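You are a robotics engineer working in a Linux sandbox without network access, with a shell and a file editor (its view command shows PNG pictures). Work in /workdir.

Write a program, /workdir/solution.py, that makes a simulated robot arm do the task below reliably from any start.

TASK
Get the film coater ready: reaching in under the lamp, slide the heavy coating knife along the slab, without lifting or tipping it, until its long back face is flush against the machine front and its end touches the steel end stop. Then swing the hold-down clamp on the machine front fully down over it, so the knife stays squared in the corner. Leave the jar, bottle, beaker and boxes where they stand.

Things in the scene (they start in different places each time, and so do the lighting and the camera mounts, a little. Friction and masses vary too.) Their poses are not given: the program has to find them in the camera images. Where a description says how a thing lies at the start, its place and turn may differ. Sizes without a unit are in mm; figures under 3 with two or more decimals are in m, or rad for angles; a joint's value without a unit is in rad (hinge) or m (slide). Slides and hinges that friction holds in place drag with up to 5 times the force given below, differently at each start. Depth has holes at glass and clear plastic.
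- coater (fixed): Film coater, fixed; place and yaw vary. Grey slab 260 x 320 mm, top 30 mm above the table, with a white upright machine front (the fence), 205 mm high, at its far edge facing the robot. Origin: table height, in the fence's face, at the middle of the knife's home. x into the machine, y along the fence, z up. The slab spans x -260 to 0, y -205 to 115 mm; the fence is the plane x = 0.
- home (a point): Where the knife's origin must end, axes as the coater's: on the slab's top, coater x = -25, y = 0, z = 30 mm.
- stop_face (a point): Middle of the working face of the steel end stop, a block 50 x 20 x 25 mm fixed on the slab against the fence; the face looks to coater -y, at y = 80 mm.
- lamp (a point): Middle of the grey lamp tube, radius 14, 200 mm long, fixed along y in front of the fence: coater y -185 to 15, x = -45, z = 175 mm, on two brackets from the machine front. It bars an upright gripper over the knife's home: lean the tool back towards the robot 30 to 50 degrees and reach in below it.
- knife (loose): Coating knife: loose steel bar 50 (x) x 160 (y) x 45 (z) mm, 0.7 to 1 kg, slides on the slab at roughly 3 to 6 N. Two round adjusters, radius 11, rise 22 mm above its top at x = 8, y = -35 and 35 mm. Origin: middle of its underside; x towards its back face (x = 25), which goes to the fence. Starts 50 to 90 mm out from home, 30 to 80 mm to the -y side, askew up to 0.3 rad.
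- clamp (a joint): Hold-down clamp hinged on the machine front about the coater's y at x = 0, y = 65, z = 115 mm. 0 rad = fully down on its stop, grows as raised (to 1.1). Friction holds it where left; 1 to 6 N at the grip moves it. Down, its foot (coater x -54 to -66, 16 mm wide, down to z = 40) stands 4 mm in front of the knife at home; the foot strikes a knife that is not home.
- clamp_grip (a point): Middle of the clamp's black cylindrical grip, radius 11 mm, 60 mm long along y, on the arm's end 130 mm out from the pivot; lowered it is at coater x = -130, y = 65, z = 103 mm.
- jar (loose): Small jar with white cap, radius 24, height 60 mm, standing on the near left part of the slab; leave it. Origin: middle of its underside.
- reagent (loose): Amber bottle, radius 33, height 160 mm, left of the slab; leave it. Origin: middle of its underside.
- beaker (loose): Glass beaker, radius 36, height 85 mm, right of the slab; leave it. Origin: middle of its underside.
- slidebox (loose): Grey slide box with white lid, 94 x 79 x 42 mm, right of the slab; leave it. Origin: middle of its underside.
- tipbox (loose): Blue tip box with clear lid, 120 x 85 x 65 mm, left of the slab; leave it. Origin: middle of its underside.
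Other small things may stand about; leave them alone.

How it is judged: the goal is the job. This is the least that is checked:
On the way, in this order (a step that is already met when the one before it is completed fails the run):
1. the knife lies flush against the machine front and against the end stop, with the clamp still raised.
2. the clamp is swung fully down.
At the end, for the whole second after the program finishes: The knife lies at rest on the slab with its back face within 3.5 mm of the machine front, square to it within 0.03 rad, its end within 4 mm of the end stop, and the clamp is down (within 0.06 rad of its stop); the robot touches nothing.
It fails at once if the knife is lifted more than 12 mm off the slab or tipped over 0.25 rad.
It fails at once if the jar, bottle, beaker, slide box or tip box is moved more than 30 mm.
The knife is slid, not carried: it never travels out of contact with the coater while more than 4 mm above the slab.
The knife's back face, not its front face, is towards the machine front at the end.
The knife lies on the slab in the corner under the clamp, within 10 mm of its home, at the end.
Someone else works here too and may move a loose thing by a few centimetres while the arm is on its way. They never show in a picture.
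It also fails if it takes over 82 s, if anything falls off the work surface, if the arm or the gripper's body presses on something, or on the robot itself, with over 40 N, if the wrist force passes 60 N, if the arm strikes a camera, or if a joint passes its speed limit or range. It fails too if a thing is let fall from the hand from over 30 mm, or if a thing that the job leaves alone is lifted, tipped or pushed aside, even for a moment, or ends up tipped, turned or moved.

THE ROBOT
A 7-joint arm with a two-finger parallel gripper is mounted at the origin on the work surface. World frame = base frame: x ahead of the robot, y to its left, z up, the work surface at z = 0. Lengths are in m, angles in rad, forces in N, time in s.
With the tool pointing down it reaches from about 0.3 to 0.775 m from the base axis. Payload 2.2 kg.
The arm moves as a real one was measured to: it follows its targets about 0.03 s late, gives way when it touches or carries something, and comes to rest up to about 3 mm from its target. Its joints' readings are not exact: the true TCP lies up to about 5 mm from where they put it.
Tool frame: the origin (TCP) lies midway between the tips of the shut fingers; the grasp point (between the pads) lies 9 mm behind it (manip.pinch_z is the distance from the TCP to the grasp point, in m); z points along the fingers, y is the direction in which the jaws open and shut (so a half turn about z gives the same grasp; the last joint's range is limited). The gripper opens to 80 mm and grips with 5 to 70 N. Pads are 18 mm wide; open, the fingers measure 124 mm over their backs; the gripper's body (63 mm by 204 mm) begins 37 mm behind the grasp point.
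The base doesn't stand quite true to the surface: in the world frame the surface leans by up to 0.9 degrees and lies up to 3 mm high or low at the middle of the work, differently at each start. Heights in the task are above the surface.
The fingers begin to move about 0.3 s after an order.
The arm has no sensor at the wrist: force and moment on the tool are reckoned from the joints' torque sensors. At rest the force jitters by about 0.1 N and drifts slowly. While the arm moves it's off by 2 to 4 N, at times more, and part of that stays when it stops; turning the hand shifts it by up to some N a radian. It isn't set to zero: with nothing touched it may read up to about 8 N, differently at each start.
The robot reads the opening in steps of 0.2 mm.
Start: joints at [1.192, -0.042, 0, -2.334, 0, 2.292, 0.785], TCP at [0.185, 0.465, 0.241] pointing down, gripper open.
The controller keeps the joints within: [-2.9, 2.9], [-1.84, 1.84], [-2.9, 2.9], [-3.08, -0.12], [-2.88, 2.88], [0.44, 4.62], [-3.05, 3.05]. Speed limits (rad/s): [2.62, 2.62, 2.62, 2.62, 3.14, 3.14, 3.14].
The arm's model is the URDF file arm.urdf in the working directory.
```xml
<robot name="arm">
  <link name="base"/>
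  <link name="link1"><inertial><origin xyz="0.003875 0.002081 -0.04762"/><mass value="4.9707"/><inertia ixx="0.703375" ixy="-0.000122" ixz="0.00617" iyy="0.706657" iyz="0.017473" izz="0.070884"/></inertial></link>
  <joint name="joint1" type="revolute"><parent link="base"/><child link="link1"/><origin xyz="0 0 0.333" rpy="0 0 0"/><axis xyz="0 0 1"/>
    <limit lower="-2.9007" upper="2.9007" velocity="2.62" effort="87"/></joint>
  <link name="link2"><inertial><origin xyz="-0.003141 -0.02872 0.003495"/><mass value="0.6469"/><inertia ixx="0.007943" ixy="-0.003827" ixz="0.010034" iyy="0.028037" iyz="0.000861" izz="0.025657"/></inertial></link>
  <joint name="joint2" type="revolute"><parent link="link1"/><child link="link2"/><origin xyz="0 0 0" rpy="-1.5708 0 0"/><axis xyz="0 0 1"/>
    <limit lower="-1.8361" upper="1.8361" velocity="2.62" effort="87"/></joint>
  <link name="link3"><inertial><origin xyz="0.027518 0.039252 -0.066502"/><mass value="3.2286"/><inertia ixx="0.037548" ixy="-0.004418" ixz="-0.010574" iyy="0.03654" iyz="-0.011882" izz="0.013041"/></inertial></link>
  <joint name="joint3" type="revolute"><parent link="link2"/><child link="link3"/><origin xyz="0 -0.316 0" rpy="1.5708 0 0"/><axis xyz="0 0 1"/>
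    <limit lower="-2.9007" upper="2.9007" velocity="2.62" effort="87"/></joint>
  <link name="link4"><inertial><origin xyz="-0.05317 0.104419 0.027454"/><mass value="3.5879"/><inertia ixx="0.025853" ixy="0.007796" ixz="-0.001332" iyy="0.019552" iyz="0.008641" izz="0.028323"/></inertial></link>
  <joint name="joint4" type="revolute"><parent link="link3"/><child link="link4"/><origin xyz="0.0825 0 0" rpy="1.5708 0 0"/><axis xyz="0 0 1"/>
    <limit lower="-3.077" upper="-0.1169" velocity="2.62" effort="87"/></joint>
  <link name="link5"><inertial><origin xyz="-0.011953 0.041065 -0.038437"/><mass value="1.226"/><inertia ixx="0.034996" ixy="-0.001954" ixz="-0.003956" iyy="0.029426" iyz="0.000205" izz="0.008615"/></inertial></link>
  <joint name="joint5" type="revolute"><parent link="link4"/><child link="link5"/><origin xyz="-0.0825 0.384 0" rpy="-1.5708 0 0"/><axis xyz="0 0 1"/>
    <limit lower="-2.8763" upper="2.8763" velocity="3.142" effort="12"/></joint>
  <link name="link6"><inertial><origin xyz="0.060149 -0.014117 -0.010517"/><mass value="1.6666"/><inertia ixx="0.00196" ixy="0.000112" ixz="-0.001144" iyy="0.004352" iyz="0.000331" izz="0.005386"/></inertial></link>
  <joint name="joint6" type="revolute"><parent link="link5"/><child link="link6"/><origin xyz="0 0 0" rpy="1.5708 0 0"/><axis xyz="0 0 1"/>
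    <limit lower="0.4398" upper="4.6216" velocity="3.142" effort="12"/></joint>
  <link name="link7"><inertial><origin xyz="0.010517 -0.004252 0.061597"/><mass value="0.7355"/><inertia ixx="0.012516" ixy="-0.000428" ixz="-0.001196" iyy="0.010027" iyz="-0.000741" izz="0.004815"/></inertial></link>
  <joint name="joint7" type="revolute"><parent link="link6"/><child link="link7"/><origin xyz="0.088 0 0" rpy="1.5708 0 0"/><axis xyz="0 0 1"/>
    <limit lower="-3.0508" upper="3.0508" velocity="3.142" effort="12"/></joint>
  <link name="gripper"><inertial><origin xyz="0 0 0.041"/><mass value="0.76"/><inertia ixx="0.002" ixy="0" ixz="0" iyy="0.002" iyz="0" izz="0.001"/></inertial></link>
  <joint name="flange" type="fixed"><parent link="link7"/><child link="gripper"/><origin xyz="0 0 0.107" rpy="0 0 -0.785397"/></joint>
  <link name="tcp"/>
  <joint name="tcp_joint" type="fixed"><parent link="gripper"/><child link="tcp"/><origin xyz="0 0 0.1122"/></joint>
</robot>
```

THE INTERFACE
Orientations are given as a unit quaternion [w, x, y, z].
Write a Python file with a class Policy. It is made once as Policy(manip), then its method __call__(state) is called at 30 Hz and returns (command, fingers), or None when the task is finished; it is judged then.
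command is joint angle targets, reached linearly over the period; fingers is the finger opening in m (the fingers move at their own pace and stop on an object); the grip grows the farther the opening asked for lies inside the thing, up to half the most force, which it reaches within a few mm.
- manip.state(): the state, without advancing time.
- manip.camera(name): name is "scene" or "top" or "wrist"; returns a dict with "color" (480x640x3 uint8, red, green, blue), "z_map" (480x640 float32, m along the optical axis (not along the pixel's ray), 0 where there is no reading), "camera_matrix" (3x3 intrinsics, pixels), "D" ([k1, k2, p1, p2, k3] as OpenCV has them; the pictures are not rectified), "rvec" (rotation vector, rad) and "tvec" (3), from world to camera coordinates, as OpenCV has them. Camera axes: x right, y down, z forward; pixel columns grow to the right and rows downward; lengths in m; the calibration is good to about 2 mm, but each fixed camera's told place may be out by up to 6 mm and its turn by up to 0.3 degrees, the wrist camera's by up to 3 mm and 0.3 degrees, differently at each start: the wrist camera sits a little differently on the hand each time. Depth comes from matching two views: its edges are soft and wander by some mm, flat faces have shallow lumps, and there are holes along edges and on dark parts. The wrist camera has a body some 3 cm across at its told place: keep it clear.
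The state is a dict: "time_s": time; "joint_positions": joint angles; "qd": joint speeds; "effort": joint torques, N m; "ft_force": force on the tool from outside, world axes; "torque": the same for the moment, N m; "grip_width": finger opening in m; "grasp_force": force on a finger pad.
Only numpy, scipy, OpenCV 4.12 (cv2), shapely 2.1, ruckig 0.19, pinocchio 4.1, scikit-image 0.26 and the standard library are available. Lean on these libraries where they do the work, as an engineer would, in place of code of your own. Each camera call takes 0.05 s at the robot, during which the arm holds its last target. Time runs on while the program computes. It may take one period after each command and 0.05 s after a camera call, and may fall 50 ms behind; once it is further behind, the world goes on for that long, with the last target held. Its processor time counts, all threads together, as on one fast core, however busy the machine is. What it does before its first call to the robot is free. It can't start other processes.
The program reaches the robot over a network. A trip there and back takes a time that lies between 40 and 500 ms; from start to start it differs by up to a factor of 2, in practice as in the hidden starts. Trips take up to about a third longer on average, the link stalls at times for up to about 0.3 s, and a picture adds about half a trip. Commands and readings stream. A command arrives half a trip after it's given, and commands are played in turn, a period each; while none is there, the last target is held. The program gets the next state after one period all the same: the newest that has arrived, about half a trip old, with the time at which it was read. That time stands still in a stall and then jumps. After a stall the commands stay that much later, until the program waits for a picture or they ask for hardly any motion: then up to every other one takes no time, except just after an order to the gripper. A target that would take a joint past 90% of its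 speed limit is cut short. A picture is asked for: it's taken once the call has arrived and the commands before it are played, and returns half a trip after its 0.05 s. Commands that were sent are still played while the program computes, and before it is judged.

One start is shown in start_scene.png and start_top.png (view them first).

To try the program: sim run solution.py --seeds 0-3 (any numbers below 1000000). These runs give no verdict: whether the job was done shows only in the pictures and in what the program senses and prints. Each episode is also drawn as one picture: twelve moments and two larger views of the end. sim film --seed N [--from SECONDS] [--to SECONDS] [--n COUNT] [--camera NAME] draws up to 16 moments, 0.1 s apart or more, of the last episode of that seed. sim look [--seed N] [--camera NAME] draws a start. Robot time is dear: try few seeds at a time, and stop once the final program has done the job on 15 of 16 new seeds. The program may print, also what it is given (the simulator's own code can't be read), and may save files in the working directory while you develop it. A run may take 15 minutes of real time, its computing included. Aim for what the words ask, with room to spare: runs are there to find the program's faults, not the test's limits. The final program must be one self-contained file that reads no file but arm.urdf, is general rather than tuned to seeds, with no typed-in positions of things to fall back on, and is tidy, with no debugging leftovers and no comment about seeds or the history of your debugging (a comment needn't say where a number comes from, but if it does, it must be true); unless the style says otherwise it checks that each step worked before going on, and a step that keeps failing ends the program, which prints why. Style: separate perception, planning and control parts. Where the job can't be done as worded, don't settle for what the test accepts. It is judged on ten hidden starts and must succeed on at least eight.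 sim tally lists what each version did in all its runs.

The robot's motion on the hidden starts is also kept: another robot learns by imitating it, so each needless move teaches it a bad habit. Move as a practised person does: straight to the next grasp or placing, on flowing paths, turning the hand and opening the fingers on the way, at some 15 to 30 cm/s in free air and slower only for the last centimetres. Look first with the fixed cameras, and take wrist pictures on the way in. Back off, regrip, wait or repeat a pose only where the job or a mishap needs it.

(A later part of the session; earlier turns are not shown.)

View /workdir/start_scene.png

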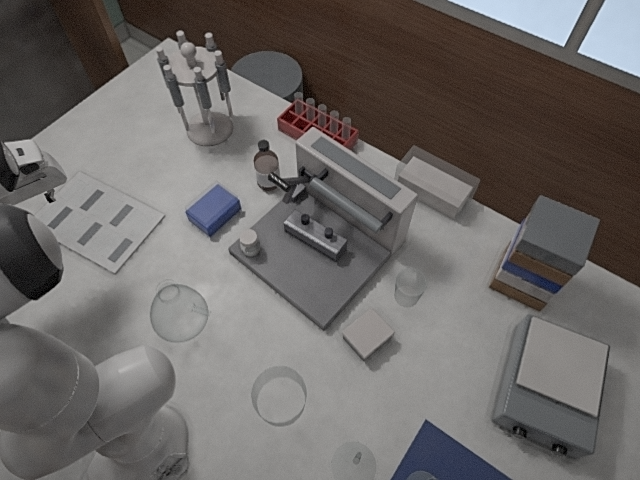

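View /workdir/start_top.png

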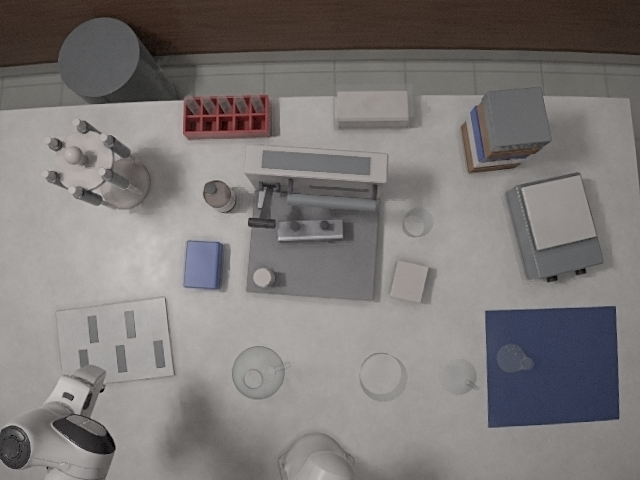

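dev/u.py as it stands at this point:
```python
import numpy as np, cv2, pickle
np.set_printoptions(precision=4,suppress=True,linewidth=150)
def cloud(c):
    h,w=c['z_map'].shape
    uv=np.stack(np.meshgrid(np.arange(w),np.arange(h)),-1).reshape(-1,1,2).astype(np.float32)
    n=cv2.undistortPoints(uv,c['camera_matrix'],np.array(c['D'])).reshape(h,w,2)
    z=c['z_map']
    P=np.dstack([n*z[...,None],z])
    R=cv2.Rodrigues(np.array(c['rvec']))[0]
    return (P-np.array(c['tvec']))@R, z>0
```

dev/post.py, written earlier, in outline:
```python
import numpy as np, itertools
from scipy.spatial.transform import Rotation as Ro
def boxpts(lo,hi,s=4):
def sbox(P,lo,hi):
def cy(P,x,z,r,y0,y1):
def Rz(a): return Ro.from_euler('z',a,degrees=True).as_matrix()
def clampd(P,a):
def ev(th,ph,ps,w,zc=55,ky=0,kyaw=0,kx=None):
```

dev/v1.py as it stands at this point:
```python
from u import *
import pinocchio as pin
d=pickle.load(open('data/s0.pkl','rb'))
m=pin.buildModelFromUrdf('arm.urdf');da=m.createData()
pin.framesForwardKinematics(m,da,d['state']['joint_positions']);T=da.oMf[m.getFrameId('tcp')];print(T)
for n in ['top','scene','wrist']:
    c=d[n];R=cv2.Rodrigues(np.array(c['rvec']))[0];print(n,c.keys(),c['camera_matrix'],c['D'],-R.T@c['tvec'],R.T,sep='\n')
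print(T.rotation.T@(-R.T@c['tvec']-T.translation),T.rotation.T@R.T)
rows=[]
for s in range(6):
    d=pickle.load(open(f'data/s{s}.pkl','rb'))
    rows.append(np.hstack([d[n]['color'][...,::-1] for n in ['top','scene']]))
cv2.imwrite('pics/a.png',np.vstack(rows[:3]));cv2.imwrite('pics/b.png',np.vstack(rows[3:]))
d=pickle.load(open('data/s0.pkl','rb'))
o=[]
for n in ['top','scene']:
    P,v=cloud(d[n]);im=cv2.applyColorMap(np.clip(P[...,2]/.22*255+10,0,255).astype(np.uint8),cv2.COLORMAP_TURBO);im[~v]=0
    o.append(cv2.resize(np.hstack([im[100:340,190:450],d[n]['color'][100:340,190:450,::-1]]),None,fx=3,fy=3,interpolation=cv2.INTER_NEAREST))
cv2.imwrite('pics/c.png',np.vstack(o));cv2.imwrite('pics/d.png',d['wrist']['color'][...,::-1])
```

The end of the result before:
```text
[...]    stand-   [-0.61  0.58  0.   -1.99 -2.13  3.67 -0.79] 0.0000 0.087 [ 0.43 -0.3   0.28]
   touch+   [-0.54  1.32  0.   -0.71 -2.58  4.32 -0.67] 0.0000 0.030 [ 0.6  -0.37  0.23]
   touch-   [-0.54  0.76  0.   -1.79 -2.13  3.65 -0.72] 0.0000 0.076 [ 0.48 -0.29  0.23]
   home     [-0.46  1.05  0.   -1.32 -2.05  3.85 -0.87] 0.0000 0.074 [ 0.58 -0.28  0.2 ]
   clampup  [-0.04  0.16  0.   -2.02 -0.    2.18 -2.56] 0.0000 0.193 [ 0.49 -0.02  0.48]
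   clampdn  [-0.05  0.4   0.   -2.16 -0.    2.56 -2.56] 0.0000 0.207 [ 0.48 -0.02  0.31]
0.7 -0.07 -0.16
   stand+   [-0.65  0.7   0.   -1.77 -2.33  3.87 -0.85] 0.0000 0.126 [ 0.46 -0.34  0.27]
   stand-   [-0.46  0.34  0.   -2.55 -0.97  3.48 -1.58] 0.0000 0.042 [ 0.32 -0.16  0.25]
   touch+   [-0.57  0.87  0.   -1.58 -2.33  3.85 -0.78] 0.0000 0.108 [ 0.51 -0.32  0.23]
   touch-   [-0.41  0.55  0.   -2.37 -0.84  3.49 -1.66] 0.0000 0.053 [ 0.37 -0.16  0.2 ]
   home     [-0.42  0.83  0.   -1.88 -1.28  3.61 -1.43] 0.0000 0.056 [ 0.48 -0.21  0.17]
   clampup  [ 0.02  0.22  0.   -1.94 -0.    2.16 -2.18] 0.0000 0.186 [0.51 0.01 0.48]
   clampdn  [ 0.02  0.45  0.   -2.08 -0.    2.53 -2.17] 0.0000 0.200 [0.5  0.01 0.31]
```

```bash
cd /workdir; cat > solution.py <<'E'
"""Slide the coating knife into the coater's corner and swing the clamp down over it.

The open hand hooks the knife's near right corner, one finger on the front face and one on
the end, so that a single slide takes it to the fence and on to the end stop. The hand leans
back with its camera underneath to pass below the lamp. It then stands up, takes the clamp's
grip by its two ends and follows the hinge's arc down.

Lengths are in m and angles in rad. Places are in the coater's frame unless named otherwise.
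"""
from collections import namedtuple

import cv2
import numpy as np
import pinocchio as pin
from scipy import ndimage
from scipy.interpolate import BPoly, make_interp_spline
from scipy.optimize import least_squares

cv2.setNumThreads(1)

PERIOD = 1 / 30

SLAB_TOP = 0.030
SLAB = ((-0.260, -0.205, 0.0), (0.0, 0.115, SLAB_TOP))
MACHINE = ((0.0, -0.205, 0.0), (0.070, 0.115, 0.205))
END_STOP = ((-0.050, 0.080, SLAB_TOP), (0.0, 0.100, 0.055))
LAMP_CENTRE, LAMP_RADIUS, LAMP_LENGTH = (-0.045, -0.085, 0.175), 0.014, 0.200
KNIFE_HALF_WIDTH, KNIFE_HALF_LENGTH, KNIFE_TOP = 0.025, 0.080, 0.075
KNIFE = ((-KNIFE_HALF_WIDTH, -KNIFE_HALF_LENGTH, 0.0),
         (KNIFE_HALF_WIDTH, KNIFE_HALF_LENGTH, KNIFE_TOP))
KNIFE_HOME = np.array([-KNIFE_HALF_WIDTH, 0.0, 0.0])  # knife poses are (x, y, yaw)
CLAMP_PIVOT = np.array([0.0, 0.065, 0.115])
CLAMP_ARM = np.array([-0.130, 0.0, -0.012])
CLAMP_RANGE = 1.1
GRIP_RADIUS, GRIP_LENGTH = 0.011, 0.060

OPEN = 0.080
PAD_SIZE = 0.018


class StepFailed(Exception):
    """A step of the job can't be completed; the message says why."""


def planar(x, y, yaw):
    return pin.SE3(pin.rpy.rpyToMatrix(0.0, 0.0, yaw), np.array([x, y, 0.0]))


def shifted(pose, offset):
    return pin.SE3(pose.rotation, pose.translation + offset)


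def to_local(frame, points):
    return (points - frame.translation) @ frame.rotation


def grip_centre(angle):
    return CLAMP_PIVOT + pin.rpy.rpyToMatrix(0.0, angle, 0.0) @ CLAMP_ARM


# ----------------------------------------------------------------------------- perception

def point_map(picture, stride):
    """World points of every stride-th pixel, and a mask that drops holes and smeared edges."""
    depth = picture["z_map"]
    matrix = np.asarray(picture["camera_matrix"], float)
    whole = cv2.erode((depth > 0).astype(np.uint8), np.ones((3, 3), np.uint8)) > 0
    step = cv2.magnitude(cv2.Sobel(depth, cv2.CV_32F, 1, 0), cv2.Sobel(depth, cv2.CV_32F, 0, 1)) / 8
    valid = whole & (step * matrix[0, 0] < 4.0 * depth)
    rows, cols = np.mgrid[0:depth.shape[0]:stride, 0:depth.shape[1]:stride]
    pixels = np.dstack([cols, rows]).astype(np.float32)
    rays = cv2.undistortPoints(pixels.reshape(-1, 1, 2), matrix, np.asarray(picture["D"], float))
    z = depth[::stride, ::stride, None]
    in_camera = np.dstack([rays.reshape(pixels.shape) * z, z])
    rotation = cv2.Rodrigues(np.asarray(picture["rvec"], float))[0]
    return (in_camera - np.ravel(picture["tvec"])) @ rotation, valid[::stride, ::stride]


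def thinned(points, count):
    return points[np.linspace(0, len(points) - 1, min(count, len(points))).astype(int)]


def within(points, low, high):
    return np.all((points > low) & (points < high), axis=-1)


def box_distance(points, box):
    beyond = np.maximum(box[0] - points, points - box[1])
    return np.linalg.norm(np.maximum(beyond, 0), axis=1) + np.minimum(beyond.max(axis=1), 0)


def rod_distance(points, centre, radius, length):
    """Signed distance to a cylinder that lies along y."""
    offset = points - centre
    return np.maximum(np.hypot(offset[:, 0], offset[:, 2]) - radius, abs(offset[:, 1]) - length / 2)


def coater_distance(points):
    return np.min([points[:, 2], box_distance(points, SLAB), box_distance(points, MACHINE),
                   box_distance(points, END_STOP),
                   rod_distance(points, LAMP_CENTRE, LAMP_RADIUS, LAMP_LENGTH)], axis=0)


def find_table(points):
    """A frame on the work surface, below the world's origin."""
    near = thinned(points[abs(points[:, 2]) < 0.03], 4000)
    terms = np.column_stack([near[:, :2], np.ones(len(near))])
    on_table = np.ones(len(near), bool)
    for tolerance in (0.015, 0.008, 0.005, 0.005):
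        plane = np.linalg.lstsq(terms[on_table], near[on_table, 2], rcond=None)[0]
        on_table = abs(terms @ plane - near[:, 2]) < tolerance
    return pin.SE3(pin.exp3(np.array([plane[1], -plane[0], 0.0])), np.array([0.0, 0.0, plane[2]]))


def find_coater(grid, valid):
    """Rough world pose of the coater from the top of its machine front, or None."""
    table = find_table(grid[valid])
    levelled = to_local(table, grid)
    low, high = np.array(MACHINE)
    at_height = valid & (abs(levelled[..., 2] - high[2]) < 0.008)
    labels, _ = ndimage.label(ndimage.binary_opening(ndimage.binary_closing(at_height)))
    for label in 1 + np.flatnonzero(np.bincount(labels.ravel())[1:] > 200):
        patch = levelled[(labels == label) & at_height][:, :2].astype(np.float32)
        centre, size, degrees = cv2.minAreaRect(patch)
        if np.allclose(sorted(size), (high - low)[:2], atol=0.03):
            yaw = np.radians(degrees + (90 if size[0] > size[1] else 0))
            if np.dot(centre, [np.cos(yaw), np.sin(yaw)]) < 0:
                yaw += np.pi
            return table * planar(*centre, yaw) * planar(*-(low + high)[:2] / 2, 0.0)
    return None


def refine_coater(points, coater):
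    """Fit the coater's model to world points, starting from the pose given."""
    local = to_local(coater, points)
    local = thinned(local[within(local, (-0.29, -0.235, -0.02), (0.06, 0.145, 0.225))], 2500)
    for reach in (0.020, 0.014, 0.010, 0.007, 0.006, 0.006):
        distance = coater_distance(local)
        normals = np.column_stack([coater_distance(local + step) - distance
                                   for step in 1e-5 * np.eye(3)]) / 1e-5
        weight = np.maximum(1 - (distance / reach) ** 2, 0)
        rows = np.hstack([normals, np.cross(local, normals)]) * weight[:, None]
        damping = np.diag([5.0, 5.0, 5.0, 0.05, 0.05, 0.05])
        move = pin.exp6(np.linalg.solve(rows.T @ rows + damping, rows.T @ (distance * weight)))
        coater, local = coater * move, to_local(move, local)
    return coater


def longest_cluster(points, cell=0.006):
    """The points of the group that stretches farthest along y when seen from above."""
    cells = ((points[:, :2] - points[:, :2].min(axis=0)) / cell).astype(int)
    occupied = np.zeros(cells.max(axis=0) + 1, bool)
    occupied[tuple(cells.T)] = True
    labels, _ = ndimage.label(ndimage.binary_dilation(occupied, np.ones((1, 3))), np.ones((3, 3)))
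    spans = [along.stop - along.start for _, along in ndimage.find_objects(labels)]
    return points[labels[tuple(cells.T)] == 1 + np.argmax(spans)]


def find_knife(points):
    """The knife's pose from points in the coater's frame, or None."""
    body = points[within(points, (-0.24, -0.23, SLAB_TOP + 0.012), (-0.010, 0.12, KNIFE_TOP + 0.006))]
    body = body[box_distance(body, END_STOP) > 0.004]
    if len(body) < 80:
        return None
    body = longest_cluster(body)
    centre, size, degrees = cv2.minAreaRect(body[:, :2].astype(np.float32))
    if not 0.11 < max(size) < 0.19:
        return None
    yaw = np.radians((degrees + 45) % 90 - 45)
    frame = planar(*centre, yaw)
    front = np.percentile(to_local(frame, body)[:, 0], 3)
    guess = np.append(frame.act(np.array([front + KNIFE_HALF_WIDTH, 0.0, 0.0]))[:2], yaw)
    sample = thinned(body, 700)

    def misfit(pose):
        return np.append(box_distance(to_local(planar(*pose), sample), KNIFE),
                         (pose - guess) * (0.5, 0.5, 0.02))

    return least_squares(misfit, guess, loss="cauchy", f_scale=0.002, x_scale=(1, 1, 15), max_nfev=12).x


def find_clamp(points):
    """The clamp's angle from points in the coater's frame, or None."""
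    offset = points - CLAMP_PIVOT
    on_arc = abs(np.hypot(offset[:, 0], offset[:, 2]) - np.linalg.norm(CLAMP_ARM)) < GRIP_RADIUS + 0.003
    near = thinned(points[on_arc & within(offset, (-0.15, -GRIP_LENGTH / 2, -0.030),
                                          (-0.04, GRIP_LENGTH / 2, 0.15))], 300)
    angles = np.arange(-0.06, CLAMP_RANGE + 0.06, 0.005)
    support = [np.exp(-(rod_distance(near, grip_centre(angle), GRIP_RADIUS, np.inf) / 0.003) ** 2).sum()
               for angle in angles]
    return angles[np.argmax(support)] if max(support) > 5 else None


# ------------------------------------------------------------------------------- planning

class Arm:
    """Kinematics of the arm."""

    LEANING = np.array([-0.2, 0.5, 0.0, -2.4, -0.6, 3.7, -2.0])
    UPRIGHT = np.array([0.1, 0.2, 0.0, -2.3, 0.0, 2.5, -2.2])
    POSTURE_WEIGHT = np.array([1.0, 1.0, 2.0, 1.0, 0.5, 1.0, 0.5])

    def __init__(self):
        self.model = pin.buildModelFromUrdf("arm.urdf")
        self.data = self.model.createData()
        self.tcp = self.model.getFrameId("tcp")

    def pose(self, q):
        pin.forwardKinematics(self.model, self.data, q)
        return pin.updateFramePlacement(self.model, self.data, self.tcp).copy()

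    def jacobian(self, q):
        return pin.computeFrameJacobian(self.model, self.data, q, self.tcp, pin.LOCAL_WORLD_ALIGNED)

    def error(self, q, target):
        pose = self.pose(q)
        return np.append(target.translation - pose.translation, pin.log3(target.rotation @ pose.rotation.T))

    def step(self, q, motion):
        """Smallest joint change for a small motion of the TCP: a shift, or a shift and a turn."""
        jacobian = self.jacobian(q)[:len(motion)]
        return jacobian.T @ np.linalg.solve(jacobian @ jacobian.T + 1e-5 * np.eye(len(motion)), motion)

    def solve_near(self, q, target):
        for _ in range(3):
            q = q + self.step(q, self.error(q, target))
        return q

    def solve_position(self, q, position):
        for _ in range(4):
            q = q + self.step(q, position - self.pose(q).translation)
        return q

    def solve(self, posture, target):
        """Joint angles for a world pose, as near to the posture as the spare joint allows."""
        q = posture
        for gain in [0.3] * 40 + [0.0] * 5:
            pull = gain * self.POSTURE_WEIGHT * (posture - q)
            change = pull + self.step(q, self.error(q, target) - self.jacobian(q) @ pull)
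            q = q + change / max(1.0, abs(change).max() / 0.15)
        if np.linalg.norm(self.error(q, target)) > 1e-3:
            raise StepFailed("the arm can't reach the pose it needs")
        return q

    def in_range(self, joints):
        return within(joints, self.model.lowerPositionLimit + 0.02, self.model.upperPositionLimit - 0.02).all()


def hand_rotation(yaw=0.0, bank=0.0, lean=0.0):
    """Jaws along y and camera on the robot's side; leant back, left side raised, then turned."""
    return (pin.rpy.rpyToMatrix(bank, 0.0, yaw) @ pin.rpy.rpyToMatrix(0.0, -lean, 0.0)
            @ np.diag([-1.0, 1.0, -1.0]))


HOOK_YAW = np.radians(14)
HOOK_HEIGHT = SLAB_TOP + 0.024
PAD_TIP = np.array([[-PAD_SIZE / 2, 0.0, 0.0], [PAD_SIZE / 2, 0.0, 0.0]])


def hook_pose(knife, offset=(0.0, 0.0, 0.0)):
    """Hand pose with the left finger on the knife's front face and the right one on its end.

    The lean grows towards the lamp. The bank keeps the hand's left end away from the raised
    clamp's foot; it isn't needed while the knife's own yaw does that. The offset is in the
    knife's axes.
    """
    frame = planar(*knife)
    corner = frame.act(np.array(KNIFE[0]))
    lean = np.interp(corner[0], (-0.120, -0.060), np.radians((30, 38)))
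    bank = np.interp(knife[2], (0.0, 0.3), np.radians((9, 2)))
    rotation = hand_rotation(HOOK_YAW, bank, lean)
    left = (PAD_TIP + (0.0, OPEN / 2, 0.0)) @ rotation.T
    right = (PAD_TIP - (0.0, OPEN / 2, 0.0)) @ rotation.T
    tcp = np.array([-KNIFE_HALF_WIDTH - left[:, 0].max(), -KNIFE_HALF_LENGTH - right[:, 1].max(), HOOK_HEIGHT])
    return frame * pin.SE3(rotation, tcp + offset)


def clamp_pose(angle):
    """Upright hand pose with the pads on the two ends of the clamp's grip."""
    return pin.SE3(hand_rotation(), grip_centre(angle) - (0.0, 0.0, PAD_SIZE / 2))


def bezier(controls, count):
    return BPoly(np.array(controls)[:, None], [0, 1])(np.linspace(0, 1, count))


class Planner:
    """Makes joint trajectories, one row per control period, for each part of the job."""

    FREE_SPEED, SLIDE_SPEED, TOUCH_SPEED = 0.28, 0.08, 0.035
    ACCELERATION = 0.7
    KNIFE_VIEW = (-0.045, -0.015, 0.050)
    CLAMP_VIEW = (-0.035, 0.0, 0.030)
    STOP_MARGIN = 0.013

    def __init__(self, arm):
        self.arm = arm

    def timed(self, joints, speeds):
        """Sample a joint path so that it starts and ends at rest and keeps to the TCP speeds."""
        joints = np.array(joints)
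        if not self.arm.in_range(joints):
            raise StepFailed("the path would take a joint out of its range")
        tcp = np.array([self.arm.pose(q).translation for q in joints])
        turns = abs(np.diff(joints, axis=0)).max(axis=1)
        lengths = np.maximum(np.linalg.norm(np.diff(tcp, axis=0), axis=1), 0.05 * turns) + 1e-9
        speed = np.array(np.broadcast_to(speeds, len(joints)))
        speed[1:] = np.minimum(speed[1:], 1.6 * lengths / (turns + 1e-9))
        speed[[0, -1]] = 0.0
        for i, length in enumerate(lengths):
            speed[i + 1] = min(speed[i + 1], np.sqrt(speed[i] ** 2 + 2 * self.ACCELERATION * length))
        for i, length in reversed(list(enumerate(lengths))):
            speed[i] = min(speed[i], np.sqrt(speed[i + 1] ** 2 + 2 * self.ACCELERATION * length))
        times = np.append(0.0, np.cumsum(2 * lengths / (speed[:-1] + speed[1:])))
        ticks = np.arange(0.0, times[-1] + 2 * PERIOD, PERIOD)
        samples = make_interp_spline(times, joints, k=1)(np.minimum(ticks, times[-1]))
        return ndimage.uniform_filter1d(samples, 3, axis=0, mode="nearest")

    def trace(self, q, coater, poses, speeds):
        """Follow hand poses exactly."""
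        joints = [q]
        for pose in poses:
            joints.append(self.arm.solve_near(joints[-1], coater * pose))
        return self.timed(joints, np.append(0.0, np.broadcast_to(speeds, len(poses))))

    def fly(self, q, coater, vias, goal, posture, turning):
        """Take the TCP along a curve while the joints blend towards the goal's posture.

        Blending joints, not orientations, carries the wrist calmly through its straight pose.
        `turning` holds the Bezier controls of the share of the blend done along the way.
        """
        count = 50
        end = self.arm.solve(posture, coater * goal)
        curve = bezier([coater.actInv(self.arm.pose(q).translation), *vias, goal.translation], count)
        joints = [self.arm.solve_position(q + share * (end - q), coater.act(point))
                  for share, point in zip(bezier(turning, count), curve)]
        return self.timed(joints, self.FREE_SPEED)

    def glide(self, q, coater, vias, goal, count=16):
        """Hand poses on a short curve from where the hand is to the goal."""
        start = coater.actInv(self.arm.pose(q))
        curve = bezier([start.translation, *vias, goal.translation], count)
        return [pin.SE3(pin.SE3.Interpolate(start, goal, share).rotation, point)
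                for share, point in zip(bezier((0.0, 0.5, 1.0, 1.0), count), curve)][1:]

    def to_knife(self, q, coater, knife):
        """Pass above the jar and in front of the clamp to where the wrist camera sees the knife."""
        goal = hook_pose(knife, self.KNIFE_VIEW)
        x, y, _ = goal.translation
        return self.fly(q, coater, [(min(x - 0.05, -0.24), y, 0.25)], goal, Arm.LEANING, (0.0, 0.4, 0.9, 1.0))

    def slide(self, q, coater, knife):
        """Hook the corner, slide the knife to the fence and square it there, short of the end stop."""
        def on_fence(yaw, y):
            return np.array([-KNIFE_HALF_WIDTH * np.cos(yaw) - KNIFE_HALF_LENGTH * abs(np.sin(yaw)), y, yaw])

        lane = max(knife[1], -self.STOP_MARGIN)
        arrival = on_fence(0.4 * knife[2], lane)
        reach = self.glide(q, coater, [hook_pose(knife, (-0.028, -0.017, 0.0)).translation,
                                       hook_pose(knife, (-0.016, -0.014, 0.0)).translation], hook_pose(knife))
        across = np.linspace(knife, arrival, 16)[1:]
        square = [on_fence(yaw, y) for yaw, y in np.linspace((arrival[2], lane), (0.0, 0.7 * lane), 6)[1:]]
        speeds = np.concatenate([np.interp(np.linspace(0, 1, len(reach)), (0.3, 0.85), (0.18, self.TOUCH_SPEED)),
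                                 np.interp(np.linspace(0, 1, len(across)), (0.0, 0.2, 0.7, 1.0),
                                           (self.TOUCH_SPEED, self.SLIDE_SPEED, self.SLIDE_SPEED, self.TOUCH_SPEED)),
                                 np.full(len(square), self.TOUCH_SPEED)])
        return self.trace(q, coater, reach + [hook_pose(pose) for pose in (*across, *square)], speeds)

    def to_clamp(self, q, coater, angle):
        """Draw out from under the lamp and stand the hand up in front of the clamp's grip."""
        here = coater.actInv(self.arm.pose(q).translation)
        goal = shifted(clamp_pose(angle), self.CLAMP_VIEW)
        height = goal.translation[2]
        vias = [here + (-0.07, -0.025, 0.015), (-0.20, here[1] - 0.02, 0.7 * height),
                (-0.21, CLAMP_PIVOT[1], height + 0.01)]
        return self.fly(q, coater, vias, goal, Arm.UPRIGHT, (0.0, 0.0, 0.3, 0.9, 1.0))
E
cat > dev/t1.py <<'E'
import sys,time;sys.path.insert(0,'.')
from u import *
from solution import *
for s in range(6):
    d=pickle.load(open(f'data/s{s}.pkl','rb'))
    for n in('top','scene'):
        t=time.process_time();g,v=point_map(d[n],2);c0=find_coater(g,v);c=refine_coater(g[v],c0);L=to_local(c,g[v]);k=find_knife(L);a=find_clamp(L)
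        print(s,n.ljust(5),c0.translation,c.translation,pin.rpy.matrixToRpy(c.rotation),k,a,round(time.process_time()-t,3))
E
OMP_NUM_THREADS=1 python3 dev/t1.py
cat > dev/clear.py <<'E'
import sys,time;sys.path.insert(0,'.')
from u import *
from solution import *
from post import boxpts
arm=Arm();pl=Planner(arm);g=np.random.default_rng(1);U=g.uniform
def ring(r,z0,z1):return np.array([[r*np.cos(a),r*np.sin(a),z] for a in np.arange(0,6.28,.3) for z in np.linspace(z0,z1,8)])
parts=dict(box=boxpts([-31.5,-102,-112],[31.5,102,-46],10)/1e3,slim=np.vstack([boxpts([-22,-102,-112],[22,102,-46],10)/1e3,ring(.045,-.112,-.26),boxpts([-25,0,-150],[25,95,-118],12)/1e3]),
 fing=np.vstack([boxpts([-9,40,-18],[9,54,0],7),boxpts([-9,-54,-18],[9,-40,0],7),boxpts([-10,48,-46],[10,64,-20],7),boxpts([-10,-64,-46],[10,-48,-20],7)])/1e3,cam=np.array([[.0796,-.0134,-.0907]]))
def vc(P,x,y,r,h):return np.hypot(np.maximum(np.hypot(P[:,0]-x,P[:,1]-y)-r,0),np.maximum(P[:,2]-h,0))
def obst(P,a,jar,bot):
    Q=(P-CLAMP_PIVOT)@pin.rpy.rpyToMatrix(0,a,0)
    return dict(slab=box_distance(P,SLAB).min(),fence=box_distance(P,MACHINE).min(),lamp=rod_distance(P,LAMP_CENTRE,.014,.2).min(),
      clamp=min(box_distance(Q,((-.066,-.008,-.075),(-.054,.008,0))).min(),box_distance(Q,((-.13,-.008,-.018),(0,.008,.006))).min(),rod_distance(Q,CLAMP_ARM,.011,.06).min()),jar=vc(P,*jar,.024,.09).min(),bottle=min(vc(P,*bot,.033,.13).min(),vc(P,*bot,.017,.16).min()))
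res={};Q=[];T={};VM={}
def chk(name,tr,C,a,info):
    Q.append(tr);T.setdefault(name,[]).append(len(tr)/30);VM[name]=np.maximum(VM.get(name,0),abs(np.diff(tr,axis=0)).max(0)*30)
    for i,q in list(enumerate(tr))[::3]:
        M=C.actInv(arm.pose(q));ai=a
        if name=='swing': o=M.translation+[0,0,.009]-CLAMP_PIVOT;ai=np.arctan2(o[2],-o[0])+.092
        def put(k,v):
            if v<res.get(k,(9,))[0]:res[k]=(v,info,round(i/len(tr),2))
        W=np.array([arm.data.oMi[5].act(np.array([0,y,z])) for y,z in((-.0,0),(.075,0),(.075,-.1))]);put((name,'wrist','flask'),min(vc(W,.235,.137,.025,.15).min(),vc(W,.235,.137,.06,.07).min())-.055)
        for p,P in parts.items():
            for o,v in obst(P@M.rotation.T+M.translation,ai,jar,bot).items(): put((name,p,o),v-(.016 if p=='cam' else 0))
E_=lambda a,b:a+(b-a)*g.beta(.4,.4)
for i in range(int(sys.argv[1])):
    c=np.array([E_(.6,.7),E_(-.08,.1),E_(-.17,.17)]);C=planar(*c);k=np.array([-.025-E_(.05,.09),-E_(.03,.08),E_(-.3,.3)]);a=E_(.62,1.05);jar=(E_(-.225,-.205),E_(.06,.085));bot=(E_(-.07,-.02),E_(.19,.24))
    if len(sys.argv)>2: d=U(0,6.28);k[:2]+=.03*np.array([np.cos(d),np.sin(d)])
    info=np.r_[c,k,a].round(2);q=np.array([1.192,-.042,0,-2.334,0,2.292,.785])
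    try:
        t=pl.to_knife(q,C,k);chk('toknife',t,C,a,info)
        t=pl.slide(t[-1],C,k);chk('slide',t,C,a,info)
        t=pl.trace(t[-1],C,pl.glide(t[-1],C,[],hook_pose(KNIFE_HOME)),.03);chk('seat',t,C,a,info)
        t=pl.to_clamp(t[-1],C,a);chk('toclamp',t,C,a,info)
        if hasattr(pl,'swing'):
            t2=pl.to_knife(t[-1],C,KNIFE_HOME-[.005,.008,0]);chk('retry',t2,C,a,info);chk('retry2',pl.slide(t2[-1],C,KNIFE_HOME-[.005,.008,0]),C,a,info)
            t=pl.onto_grip(t[-1],C,a);chk('onto',t,C,a,info)
            t=pl.swing(t[-1],C,a);chk('swing',t,C,a,info)
            t=pl.off_grip(t[-1],C);chk('off',t,C,0,info)
    except StepFailed as e:print(info,e)
for k,v in res.items():
    if v[0]<.02:print(k,round(v[0]*1e3),*v[1:])
Q=np.vstack(Q);print(Q.min(0),Q.max(0),sep='\n')
for k in T:print(k,round(min(T[k]),2),round(max(T[k]),2),VM[k].round(2))
E
OMP_NUM_THREADS=1 python3 dev/clear.py 150
```

```text
0 top   [ 0.6776 -0.0661  0.0017] [ 0.6802 -0.0646  0.0023] [ 0.0123  0.0017 -0.1419] [-0.0802 -0.0378  0.1361] 0.8799999999999994 0.125
0 scene [ 0.6653 -0.0712  0.006 ] [ 0.6707 -0.0664  0.0066] [ 0.0112  0.0046 -0.1399] [-0.0822 -0.033   0.1268] 0.8549999999999995 0.113
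1 top   [ 0.6286  0.0971 -0.0013] [ 0.6323  0.0996 -0.0015] [0.0047 0.0129 0.1453] [-0.1055 -0.0602 -0.1082] 0.6949999999999996 0.083
1 scene [ 0.6351  0.0866 -0.0064] [ 0.6409  0.0917 -0.0055] [0.0061 0.0096 0.134 ] [-0.1014 -0.0576 -0.0125] 0.6899999999999997 0.103
2 top   [ 0.6933 -0.0271  0.0018] [ 0.6957 -0.0284  0.0032] [ 0.0127 -0.0085 -0.1205] [-0.088  -0.0424 -0.2519] 0.6649999999999996 0.083
2 scene [ 0.683  -0.0277 -0.0003] [ 0.6885 -0.0248  0.0001] [ 0.0164 -0.0025 -0.1289] [-0.0907 -0.0425 -0.3043] 0.6799999999999997 0.084
3 top   [ 0.611  -0.0098  0.0068] [ 0.6143 -0.0099  0.0069] [ 0.0026 -0.015   0.0292] [-0.109  -0.0653 -0.2063] 0.6699999999999997 0.074
3 scene [ 0.609  -0.0072 -0.0009] [ 0.6152 -0.0067 -0.0011] [-0.0008 -0.0159  0.0281] [-0.1108 -0.0545 -0.2108] 0.6499999999999997 0.074
4 top   [ 0.6677  0.0634 -0.0014] [ 0.6714  0.0629 -0.0007] [-0.0034  0.0111 -0.1313] [-0.0905 -0.0648 -0.2213] 0.7549999999999997 0.088
4 scene [0.6617 0.0622 0.0029] [0.6701 0.0679 0.0028] [-0.0052  0.0095 -0.1176] [-0.0908 -0.0641 -0.2225] 0.8349999999999995 0.079
5 top   [0.656  0.0345 0.0003] [0.6605 0.0313 0.0004] [ 0.01    0.0011 -0.0688] [-0.1108 -0.0552 -0.2771] 0.9399999999999995 0.08
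5 scene [ 0.6552  0.0296 -0.0006] [0.66   0.0339 0.0002] [ 0.0136  0.0006 -0.0626] [-0.1129 -0.063  -0.2816] 0.8949999999999996 0.084
[ 0.6 -0.   0.1 -0.1 -0.1 -0.2  0.7] the path would take a joint out of its range
[ 0.6  0.1 -0.1 -0.1 -0.1  0.2  0.9] the path would take a joint out of its range
[ 0.7 -0.1  0.1 -0.1 -0.   0.3  0.7] the path would take a joint out of its range
[ 0.6 -0.  -0.2 -0.1 -0.  -0.3  0.6] the path would take a joint out of its range
[ 0.6 -0.1 -0.  -0.1 -0.1  0.3  0.7] the path would take a joint out of its range
[ 0.6  0.   0.1 -0.1 -0.1  0.3  1.1] the path would take a joint out of its range
[ 0.6  0.   0.1 -0.1 -0.1  0.3  0.7] the path would take a joint out of its range
[ 0.6  0.1  0.1 -0.1 -0.1 -0.3  0.6] the path would take a joint out of its range
[ 0.6  0.   0.1 -0.1 -0.1 -0.1  1. ] the path would take a joint out of its range
[ 0.6 -0.1  0.2 -0.1 -0.1 -0.3  0.6] the path would take a joint out of its range
[ 0.6 -0.  -0.1 -0.1 -0.1 -0.2  0.6] the path would take a joint out of its range
[ 0.6 -0.1  0.2 -0.1 -0.1 -0.1  1. ] the path would take a joint out of its range
[ 0.6 -0.   0.1 -0.1 -0.  -0.3  0.9] the path would take a joint out of its range
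[ 0.6  0.1 -0.2 -0.1 -0.1  0.   0.6] the path would take a joint out of its range
[ 0.6  0.1 -0.2 -0.1 -0.  -0.   0.7] the path would take a joint out of its range
[ 0.6  0.1 -0.2 -0.1 -0.  -0.2  0.7] the path would take a joint out of its range
[ 0.6  0.  -0.1 -0.1 -0.1  0.3  0.7] the path would take a joint out of its range
[ 0.7 -0.1  0.1 -0.1 -0.   0.2  0.8] the path would take a joint out of its range
[ 0.7 -0.1  0.1 -0.1 -0.1 -0.2  0.7] the path would take a joint out of its range
[ 0.6  0.   0.2 -0.1 -0.1 -0.2  1. ] the path would take a joint out of its range
[ 0.6 -0.1  0.2 -0.1 -0.1  0.   0.9] the path would take a joint out of its range
[ 0.6  0.1  0.2 -0.1 -0.1  0.1  1.1] the path would take a joint out of its range
[ 0.6  0.1  0.2 -0.1 -0.  -0.   0.6] the path would take a joint out of its range
[ 0.7 -0.1 -0.  -0.1 -0.1  0.3  1. ] the path would take a joint out of its range
[ 0.6  0.1 -0.2 -0.1 -0.1 -0.3  0.7] the path would take a joint out of its range
[ 0.6 -0.1 -0.1 -0.1 -0.1 -0.3  1.1] the path would take a joint out of its range
[ 0.6 -0.1 -0.2 -0.1 -0.  -0.2  0.8] the path would take a joint out of its range
[ 0.6 -0.1 -0.2 -0.1 -0.1  0.3  0.8] the path would take a joint out of its range
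[ 0.6  0.1 -0.1 -0.1 -0.  -0.2  0.7] the path would take a joint out of its range
[ 0.7  0.  -0.1 -0.1 -0.1 -0.3  1. ] the path would take a joint out of its range
[ 0.6 -0.1  0.  -0.1 -0.1  0.3  0.7] the path would take a joint out of its range
[ 0.6 -0.1  0.1 -0.1 -0.   0.3  0.9] the path would take a joint out of its range
[ 0.6 -0.1  0.2 -0.1 -0.1  0.3  0.6] the path would take a joint out of its range
[ 0.6  0.1 -0.1 -0.1 -0.1 -0.2  0.9] the path would take a joint out of its range
[ 0.6 -0.1  0.1 -0.1 -0.1 -0.1  1. ] the path would take a joint out of its range
[ 0.6  0.1  0.2 -0.1 -0.1  0.3  0.7] the path would take a joint out of its range
[ 0.6  0.  -0.1 -0.1 -0.  -0.2  0.8] the path would take a joint out of its range
[ 0.6 -0.1  0.1 -0.1 -0.1 -0.3  0.6] the path would take a joint out of its range
[ 0.6  0.1 -0.  -0.1 -0.1  0.2  0.6] the path would take a joint out of its range
[ 0.6 -0.   0.  -0.1 -0.1  0.3  0.8] the path would take a joint out of its range
[ 0.7 -0.1 -0.1 -0.1 -0.1  0.2  1. ] the path would take a joint out of its range
[ 0.6  0.1 -0.2 -0.1 -0.1  0.1  1.1] the path would take a joint out of its range
[ 0.6  0.1  0.2 -0.1 -0.1 -0.2  0.9] the path would take a joint out of its range
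[ 0.6 -0.1 -0.1 -0.1 -0.   0.3  0.7] the path would take a joint out of its range
[ 0.6  0.   0.1 -0.1 -0.1  0.   1. ] the path would take a joint out of its range
[ 0.6  0.1 -0.2 -0.1 -0.1  0.3  0.6] the path would take a joint out of its range
[ 0.7 -0.1  0.1 -0.1 -0.1 -0.3  1. ] the path would take a joint out of its range
[ 0.6  0.1 -0.2 -0.1 -0.1 -0.3  0.8] the path would take a joint out of its range
[ 0.6  0.1  0.1 -0.1 -0.1  0.3  0.8] the path would take a joint out of its range
[ 0.6 -0.1 -0.  -0.1 -0.  -0.3  0.6] the path would take a joint out of its range
[ 0.6 -0.1 -0.1 -0.1 -0.1  0.2  0.9] the path would take a joint out of its range
[ 0.6 -0.1 -0.1 -0.1 -0.   0.3  0.9] the path would take a joint out of its range
[ 0.6  0.1  0.1 -0.1 -0.  -0.3  1.1] the path would take a joint out of its range
[ 0.6  0.1 -0.1 -0.1 -0.1 -0.2  0.8] the path would take a joint out of its range
[ 0.6 -0.1  0.  -0.1 -0.  -0.3  0.9] the path would take a joint out of its range
[ 0.7 -0.   0.2 -0.1 -0.   0.3  1. ] the path would take a joint out of its range
[ 0.7 -0.1  0.2 -0.1 -0.   0.1  0.9] the path would take a joint out of its range
[ 0.6  0.  -0.1 -0.1 -0.1 -0.2  1.1] the path would take a joint out of its range
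[ 0.6 -0.1 -0.2 -0.1 -0.1 -0.2  0.6] the path would take a joint out of its range
[ 0.6 -0.1 -0.2 -0.1 -0.1  0.1  1. ] the path would take a joint out of its range
[ 0.6  0.1 -0.  -0.1 -0.1  0.1  0.6] the path would take a joint out of its range
[ 0.6  0.1 -0.2 -0.1 -0.1  0.2  0.9] the path would take a joint out of its range
[ 0.6  0.   0.1 -0.1 -0.1 -0.3  0.9] the path would take a joint out of its range
[ 0.6  0.1 -0.1 -0.1 -0.1 -0.1  0.8] the path would take a joint out of its range
[ 0.6  0.1  0.1 -0.1 -0.1 -0.2  1. ] the path would take a joint out of its range
[ 0.6 -0.   0.2 -0.1 -0.1  0.3  0.9] the path would take a joint out of its range
[ 0.6  0.1  0.1 -0.1 -0.1 -0.   0.9] the path would take a joint out of its range
[ 0.6  0.1  0.1 -0.1 -0.   0.3  0.6] the path would take a joint out of its range
[ 0.6  0.1  0.1 -0.1 -0.1  0.2  0.6] the path would take a joint out of its range
('toknife', 'box', 'lamp') 18 [ 0.7  0.  -0.1 -0.1 -0.   0.3  0.9] 0.97
('slide', 'box', 'fence') 17 [ 0.7  0.  -0.1 -0.1 -0.   0.3  0.9] 0.78
('slide', 'box', 'lamp') 10 [ 0.7  0.  -0.1 -0.1 -0.   0.3  0.9] 0.52
('slide', 'box', 'clamp') 8 [ 0.7 -0.   0.1 -0.1 -0.1 -0.3  0.6] 0.78
('slide', 'box', 'jar') 12 [ 0.7 -0.   0.1 -0.1 -0.  -0.2  0.9] 0.33
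('slide', 'slim', 'lamp') 16 [ 0.7  0.1  0.2 -0.1 -0.   0.2  1.1] 0.98
('slide', 'slim', 'clamp') 8 [ 0.7 -0.   0.1 -0.1 -0.1 -0.3  0.6] 0.78
('slide', 'slim', 'jar') 16 [ 0.7 -0.   0.1 -0.1 -0.  -0.2  0.9] 0.33
('slide', 'fing', 'slab') 10 [ 0.7  0.1  0.2 -0.1 -0.  -0.3  0.7] 0.86
('seat', 'box', 'clamp') 5 [ 0.7 -0.1  0.1 -0.1 -0.1 -0.3  0.6] 0.92
('seat', 'slim', 'lamp') 16 [ 0.7  0.   0.1 -0.1 -0.  -0.2  1. ] 0.23
('seat', 'slim', 'clamp') 8 [ 0.7  0.  -0.1 -0.1 -0.   0.1  0.6] 0.92
('seat', 'fing', 'slab') 10 [ 0.7  0.1  0.2 -0.1 -0.  -0.3  0.7] 0.46
('toclamp', 'box', 'clamp') 4 [ 0.7 -0.1  0.1 -0.1 -0.1 -0.3  0.6] 0.0
('toclamp', 'slim', 'lamp') 17 [ 0.7 -0.1  0.2 -0.1 -0.1 -0.1  1. ] 0.0
('toclamp', 'slim', 'clamp') 7 [ 0.7 -0.   0.1 -0.1 -0.1 -0.3  0.6] 0.06
('toclamp', 'fing', 'slab') 10 [ 0.7 -0.1  0.2 -0.1 -0.1 -0.3  0.7] 0.0
[-1.2 -0.6 -0.5 -3.1 -2.   2.2 -2.6]
[ 1.2  1.   0.7 -1.3  0.1  4.1  0.8]
toknife 2.5 3.43 [1.3 1.6 0.6 1.6 1.2 1.5 1.6]
slide 1.93 3.17 [1.  0.7 1.1 0.5 0.9 0.6 0.8]
seat 0.43 0.43 [0.1 0.1 0.1 0.1 0.2 0.1 0.2]
toclamp 1.53 2.2 [1.6 1.6 1.1 1.6 1.7 1.7 1.4]
```

```bash
cd /workdir; sed -i 's/^arm=Arm();/np.set_printoptions(precision=3,suppress=True,linewidth=150)\nArm.in_range=lambda s,j:True\narm=Arm();/; s/Q.append(tr);/Q.append(tr);QQ.setdefault(name,[]).append(tr);/; s/^res={};/QQ={};res={};/' dev/clear.py
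echo "for k in QQ:print(k,np.vstack(QQ[k]).min(0).round(2),np.vstack(QQ[k]).max(0).round(2),'excess',np.percentile([(abs(np.diff(t,axis=0)).sum(0)-abs(t[-1]-t[0])) for t in QQ[k]],90,axis=0).round(2))" >> dev/clear.py
OMP_NUM_THREADS=1 python3 dev/clear.py 100 | tail -8
```

```text
toknife 2.5 3.63 [1.51 1.59 1.19 1.56 1.18 1.7  1.61]
slide 1.9 3.13 [0.82 0.76 0.78 0.54 0.87 0.47 0.79]
seat 0.43 0.43 [0.14 0.07 0.11 0.13 0.22 0.08 0.16]
toclamp 1.53 2.2 [1.61 1.62 1.13 1.65 1.6  1.69 1.4 ]
toknife [-1.17 -0.96 -0.55 -3.27 -2.11  2.22 -2.21] [ 1.19  0.9   0.75 -1.5   0.09  4.18  0.78] excess [0.   1.51 0.32 1.65 0.   0.11 0.  ]
slide [-1.17  0.19 -0.38 -2.92 -2.11  3.2  -2.37] [ 0.15  1.05  0.74 -1.35  0.08  4.16 -0.81] excess [0.22 0.05 0.14 0.16 0.38 0.23 0.39]
seat [-1.05  0.59 -0.25 -2.5  -1.87  3.2  -2.37] [ 0.04  1.05  0.7  -1.35 -0.22  3.95 -0.92] excess [0. 0. 0. 0. 0. 0. 0.]
toclamp [-1.06 -0.26 -0.27 -2.84 -1.87  2.16 -2.61] [ 0.29  1.03  0.68 -1.39  0.01  3.99 -0.94] excess [0.07 0.37 0.15 0.89 0.03 0.08 0.  ]
```

```bash
cd /workdir; python3 - <<'E'
s=open('solution.py').read()
s=s.replace('''        x, y, _ = goal.translation
        return self.fly(q, coater, [(min(x - 0.05, -0.24), y, 0.25)], goal, Arm.LEANING, (0.0, 0.4, 0.9, 1.0))
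''','''        here = coater.actInv(self.arm.pose(q).translation)
        x, y, _ = goal.translation
        vias = [(-0.22, 0.65 * here[1], 0.26), (min(x, -0.17), y + 0.01, 0.23)]
        return self.fly(q, coater, vias, goal, Arm.LEANING, (0.0, 0.3, 0.85, 1.0))
''')
s+='''
    def onto_grip(self, q, coater, angle):
        poses = self.glide(q, coater, [], clamp_pose(angle))
        return self.trace(q, coater, poses, np.linspace(0.18, 0.07, len(poses)))

    def swing(self, q, coater, angle):
        """Follow the grip's arc to a little beyond the clamp's stop."""
        angles = np.linspace(angle, -0.09, 25)[1:]
        return self.trace(q, coater, [clamp_pose(a) for a in angles],
                          np.interp(angles, (0.06, 0.30), (0.025, 0.12)))

    def off_grip(self, q, coater):
        here = coater.actInv(self.arm.pose(q))
        poses = self.glide(q, coater, [here.translation + (0.0, 0.0, 0.04)], shifted(here, (-0.02, 0.0, 0.08)))
        return self.trace(q, coater, poses, self.FREE_SPEED)
'''
open('solution.py','w').write(s)
E
OMP_NUM_THREADS=1 python3 dev/clear.py 120
```

```text
('toknife', 'box', 'lamp') 18 [ 0.6  -0.08 -0.15 -0.08 -0.03  0.3   0.72] 0.99
('slide', 'wrist', 'flask') 2 [ 0.6   0.1  -0.17 -0.08 -0.06 -0.29  0.7 ] 0.2
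('slide', 'box', 'fence') 17 [ 0.65 -0.07 -0.02 -0.08 -0.06  0.3   1.03] 0.84
('slide', 'box', 'lamp') 10 [ 0.6  -0.08 -0.15 -0.08 -0.03  0.3   0.72] 0.58
('slide', 'box', 'clamp') 8 [ 0.65 -0.02  0.13 -0.08 -0.05 -0.3   0.62] 0.78
('slide', 'box', 'jar') 10 [ 0.61 -0.04  0.08 -0.11 -0.03 -0.29  0.95] 0.31
('slide', 'slim', 'lamp') 16 [ 0.7  -0.08 -0.12 -0.08 -0.08  0.24  1.03] 0.99
('slide', 'slim', 'clamp') 8 [ 0.65 -0.02  0.13 -0.08 -0.05 -0.3   0.62] 0.78
('slide', 'slim', 'jar') 15 [ 0.61 -0.04  0.08 -0.11 -0.03 -0.29  0.95] 0.24
('slide', 'fing', 'slab') 10 [ 0.7   0.1   0.17 -0.08 -0.04 -0.29  0.68] 0.86
('seat', 'box', 'clamp') 5 [ 0.6   0.1  -0.17 -0.11 -0.08  0.01  0.62] 0.92
('seat', 'slim', 'lamp') 16 [ 0.63 -0.07 -0.03 -0.11 -0.03 -0.28  0.64] 0.23
('seat', 'slim', 'clamp') 8 [ 0.63 -0.02 -0.14 -0.1  -0.05 -0.23  0.63] 0.92
('seat', 'fing', 'slab') 10 [ 0.7   0.1   0.17 -0.08 -0.04 -0.29  0.68] 0.46
('toclamp', 'wrist', 'flask') 16 [ 0.6   0.1  -0.17 -0.08 -0.06 -0.29  0.7 ] 0.18
('toclamp', 'box', 'clamp') 4 [ 0.68 -0.07  0.11 -0.08 -0.08 -0.3   0.62] 0.0
('toclamp', 'slim', 'lamp') 17 [ 0.7  -0.07  0.17 -0.09 -0.07 -0.13  0.98] 0.0
('toclamp', 'slim', 'clamp') 7 [ 0.64 -0.08  0.12 -0.09 -0.06 -0.29  0.62] 0.05
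('toclamp', 'fing', 'slab') 10 [ 0.69 -0.07  0.17 -0.08 -0.06 -0.27  0.7 ] 0.0
('retry', 'box', 'clamp') 10 [ 0.7   0.1   0.04 -0.11 -0.08 -0.16  0.62] 0.81
('retry', 'slim', 'clamp') 12 [ 0.68 -0.06 -0.16 -0.11 -0.07 -0.1   0.62] 0.86
('retry2', 'wrist', 'flask') 18 [ 0.6   0.1  -0.17 -0.08 -0.06 -0.29  0.7 ] 0.33
('retry2', 'box', 'clamp') 10 [ 0.7   0.1   0.04 -0.11 -0.08 -0.16  0.62] 0.92
('retry2', 'slim', 'lamp') 16 [ 0.6   0.04  0.13 -0.08 -0.08  0.01  1.04] 0.92
('retry2', 'slim', 'clamp') 11 [ 0.7   0.1   0.04 -0.11 -0.08 -0.16  0.62] 0.92
('retry2', 'fing', 'slab') 10 [ 0.7   0.1   0.04 -0.11 -0.08 -0.16  0.62] 0.83
('onto', 'fing', 'clamp') 10 [ 0.6   0.1  -0.17 -0.11 -0.08  0.29  0.62] 0.32
('swing', 'box', 'clamp') 16 [ 0.7   0.1  -0.04 -0.1  -0.05 -0.01  1.05] 0.99
('swing', 'box', 'bottle') 2 [ 0.6  -0.08 -0.15 -0.08 -0.03  0.3   0.72] 0.95
('swing', 'slim', 'clamp') 17 [ 0.7   0.1  -0.04 -0.1  -0.05 -0.01  1.05] 0.99
('swing', 'slim', 'bottle') 10 [ 0.6  -0.08 -0.15 -0.08 -0.03  0.3   0.72] 0.95
('swing', 'fing', 'clamp') 10 [ 0.7   0.1  -0.17 -0.11 -0.03 -0.25  1.04] 0.08
('off', 'box', 'clamp') 8 [ 0.7   0.1  -0.17 -0.11 -0.03 -0.25  1.04] 0.0
('off', 'box', 'bottle') 2 [ 0.6  -0.08 -0.15 -0.08 -0.03  0.3   0.72] 0.0
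('off', 'slim', 'clamp') 8 [ 0.7   0.1  -0.17 -0.11 -0.03 -0.25  1.04] 0.0
('off', 'slim', 'bottle') 10 [ 0.6  -0.08 -0.15 -0.08 -0.03  0.3   0.72] 0.0
('off', 'fing', 'clamp') 10 [ 0.6   0.1  -0.17 -0.11 -0.08  0.29  0.62] 0.39
[-1.17  -0.593 -0.464 -3.048 -2.114  2.157 -2.623]
[ 1.191  1.049  0.746 -1.35   0.088  4.163  0.783]
toknife 2.53 3.47 [1.12 1.21 0.5  1.17 1.   1.22 1.62]
slide 1.9 3.17 [1.02 0.77 1.1  0.54 0.89 0.6  0.79]
seat 0.43 0.43 [0.14 0.07 0.11 0.13 0.22 0.09 0.16]
toclamp 1.53 2.2 [1.61 1.62 1.13 1.65 1.66 1.69 1.4 ]
retry 1.57 2.03 [0.74 1.57 0.39 1.58 1.67 1.66 1.39]
retry2 1.2 1.2 [0.24 0.64 0.27 0.55 0.46 0.22 0.45]
onto 0.63 0.63 [0.05 0.45 0.05 0.33 0.05 0.19 0.07]
swing 1.97 2.53 [0.04 0.23 0.03 0.42 0.04 0.34 0.07]
off 0.77 0.77 [0.02 0.69 0.06 0.21 0.09 0.53 0.05]
toknife [-1.17 -0.59 -0.46 -3.05 -2.11  2.29 -2.21] [ 1.19  0.9   0.75 -1.5   0.09  4.16  0.78] excess [0.   0.86 0.17 1.2  0.   0.   0.  ]
slide [-1.17  0.19 -0.38 -2.95 -2.11  3.2  -2.37] [ 0.15  1.05  0.74 -1.35  0.08  4.16 -0.81] excess [0.21 0.05 0.14 0.16 0.45 0.25 0.4 ]
seat [-1.05  0.59 -0.25 -2.5  -1.87  3.2  -2.37] [ 0.04  1.05  0.7  -1.35 -0.22  3.95 -0.92] excess [0. 0. 0. 0. 0. 0. 0.]
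toclamp [-1.06 -0.26 -0.27 -2.84 -1.87  2.16 -2.61] [ 0.29  1.03  0.68 -1.39  0.01  3.99 -0.94] excess [0.07 0.37 0.14 0.89 0.03 0.08 0.  ]
retry [-0.5  -0.38 -0.29 -2.93 -1.85  2.17 -2.61] [ 0.29  0.85  0.16 -1.61  0.01  4.   -1.04] excess [0.02 0.63 0.14 0.91 0.   0.02 0.  ]
retry2 [-0.5   0.37 -0.28 -2.72 -1.85  3.49 -2.11] [-0.01  1.05  0.14 -1.36 -0.27  3.99 -0.94] excess [0.02 0.   0.05 0.01 0.11 0.09 0.14]
onto [-0.02 -0.12 -0.06 -2.52 -0.02  2.16 -2.61] [ 0.29  0.44  0.09 -1.74  0.01  2.48 -1.8 ] excess [0. 0. 0. 0. 0. 0. 0.]
swing [-0.02  0.03 -0.06 -2.53 -0.05  2.18 -2.62] [ 0.29  0.53  0.08 -1.74  0.03  2.74 -1.79] excess [0.   0.05 0.01 0.02 0.   0.   0.  ]
off [-0.02 -0.03 -0.06 -2.57 -0.05  2.38 -2.62] [ 0.29  0.53  0.09 -1.98  0.03  2.74 -1.79] excess [0. 0. 0. 0. 0. 0. 0.]
```

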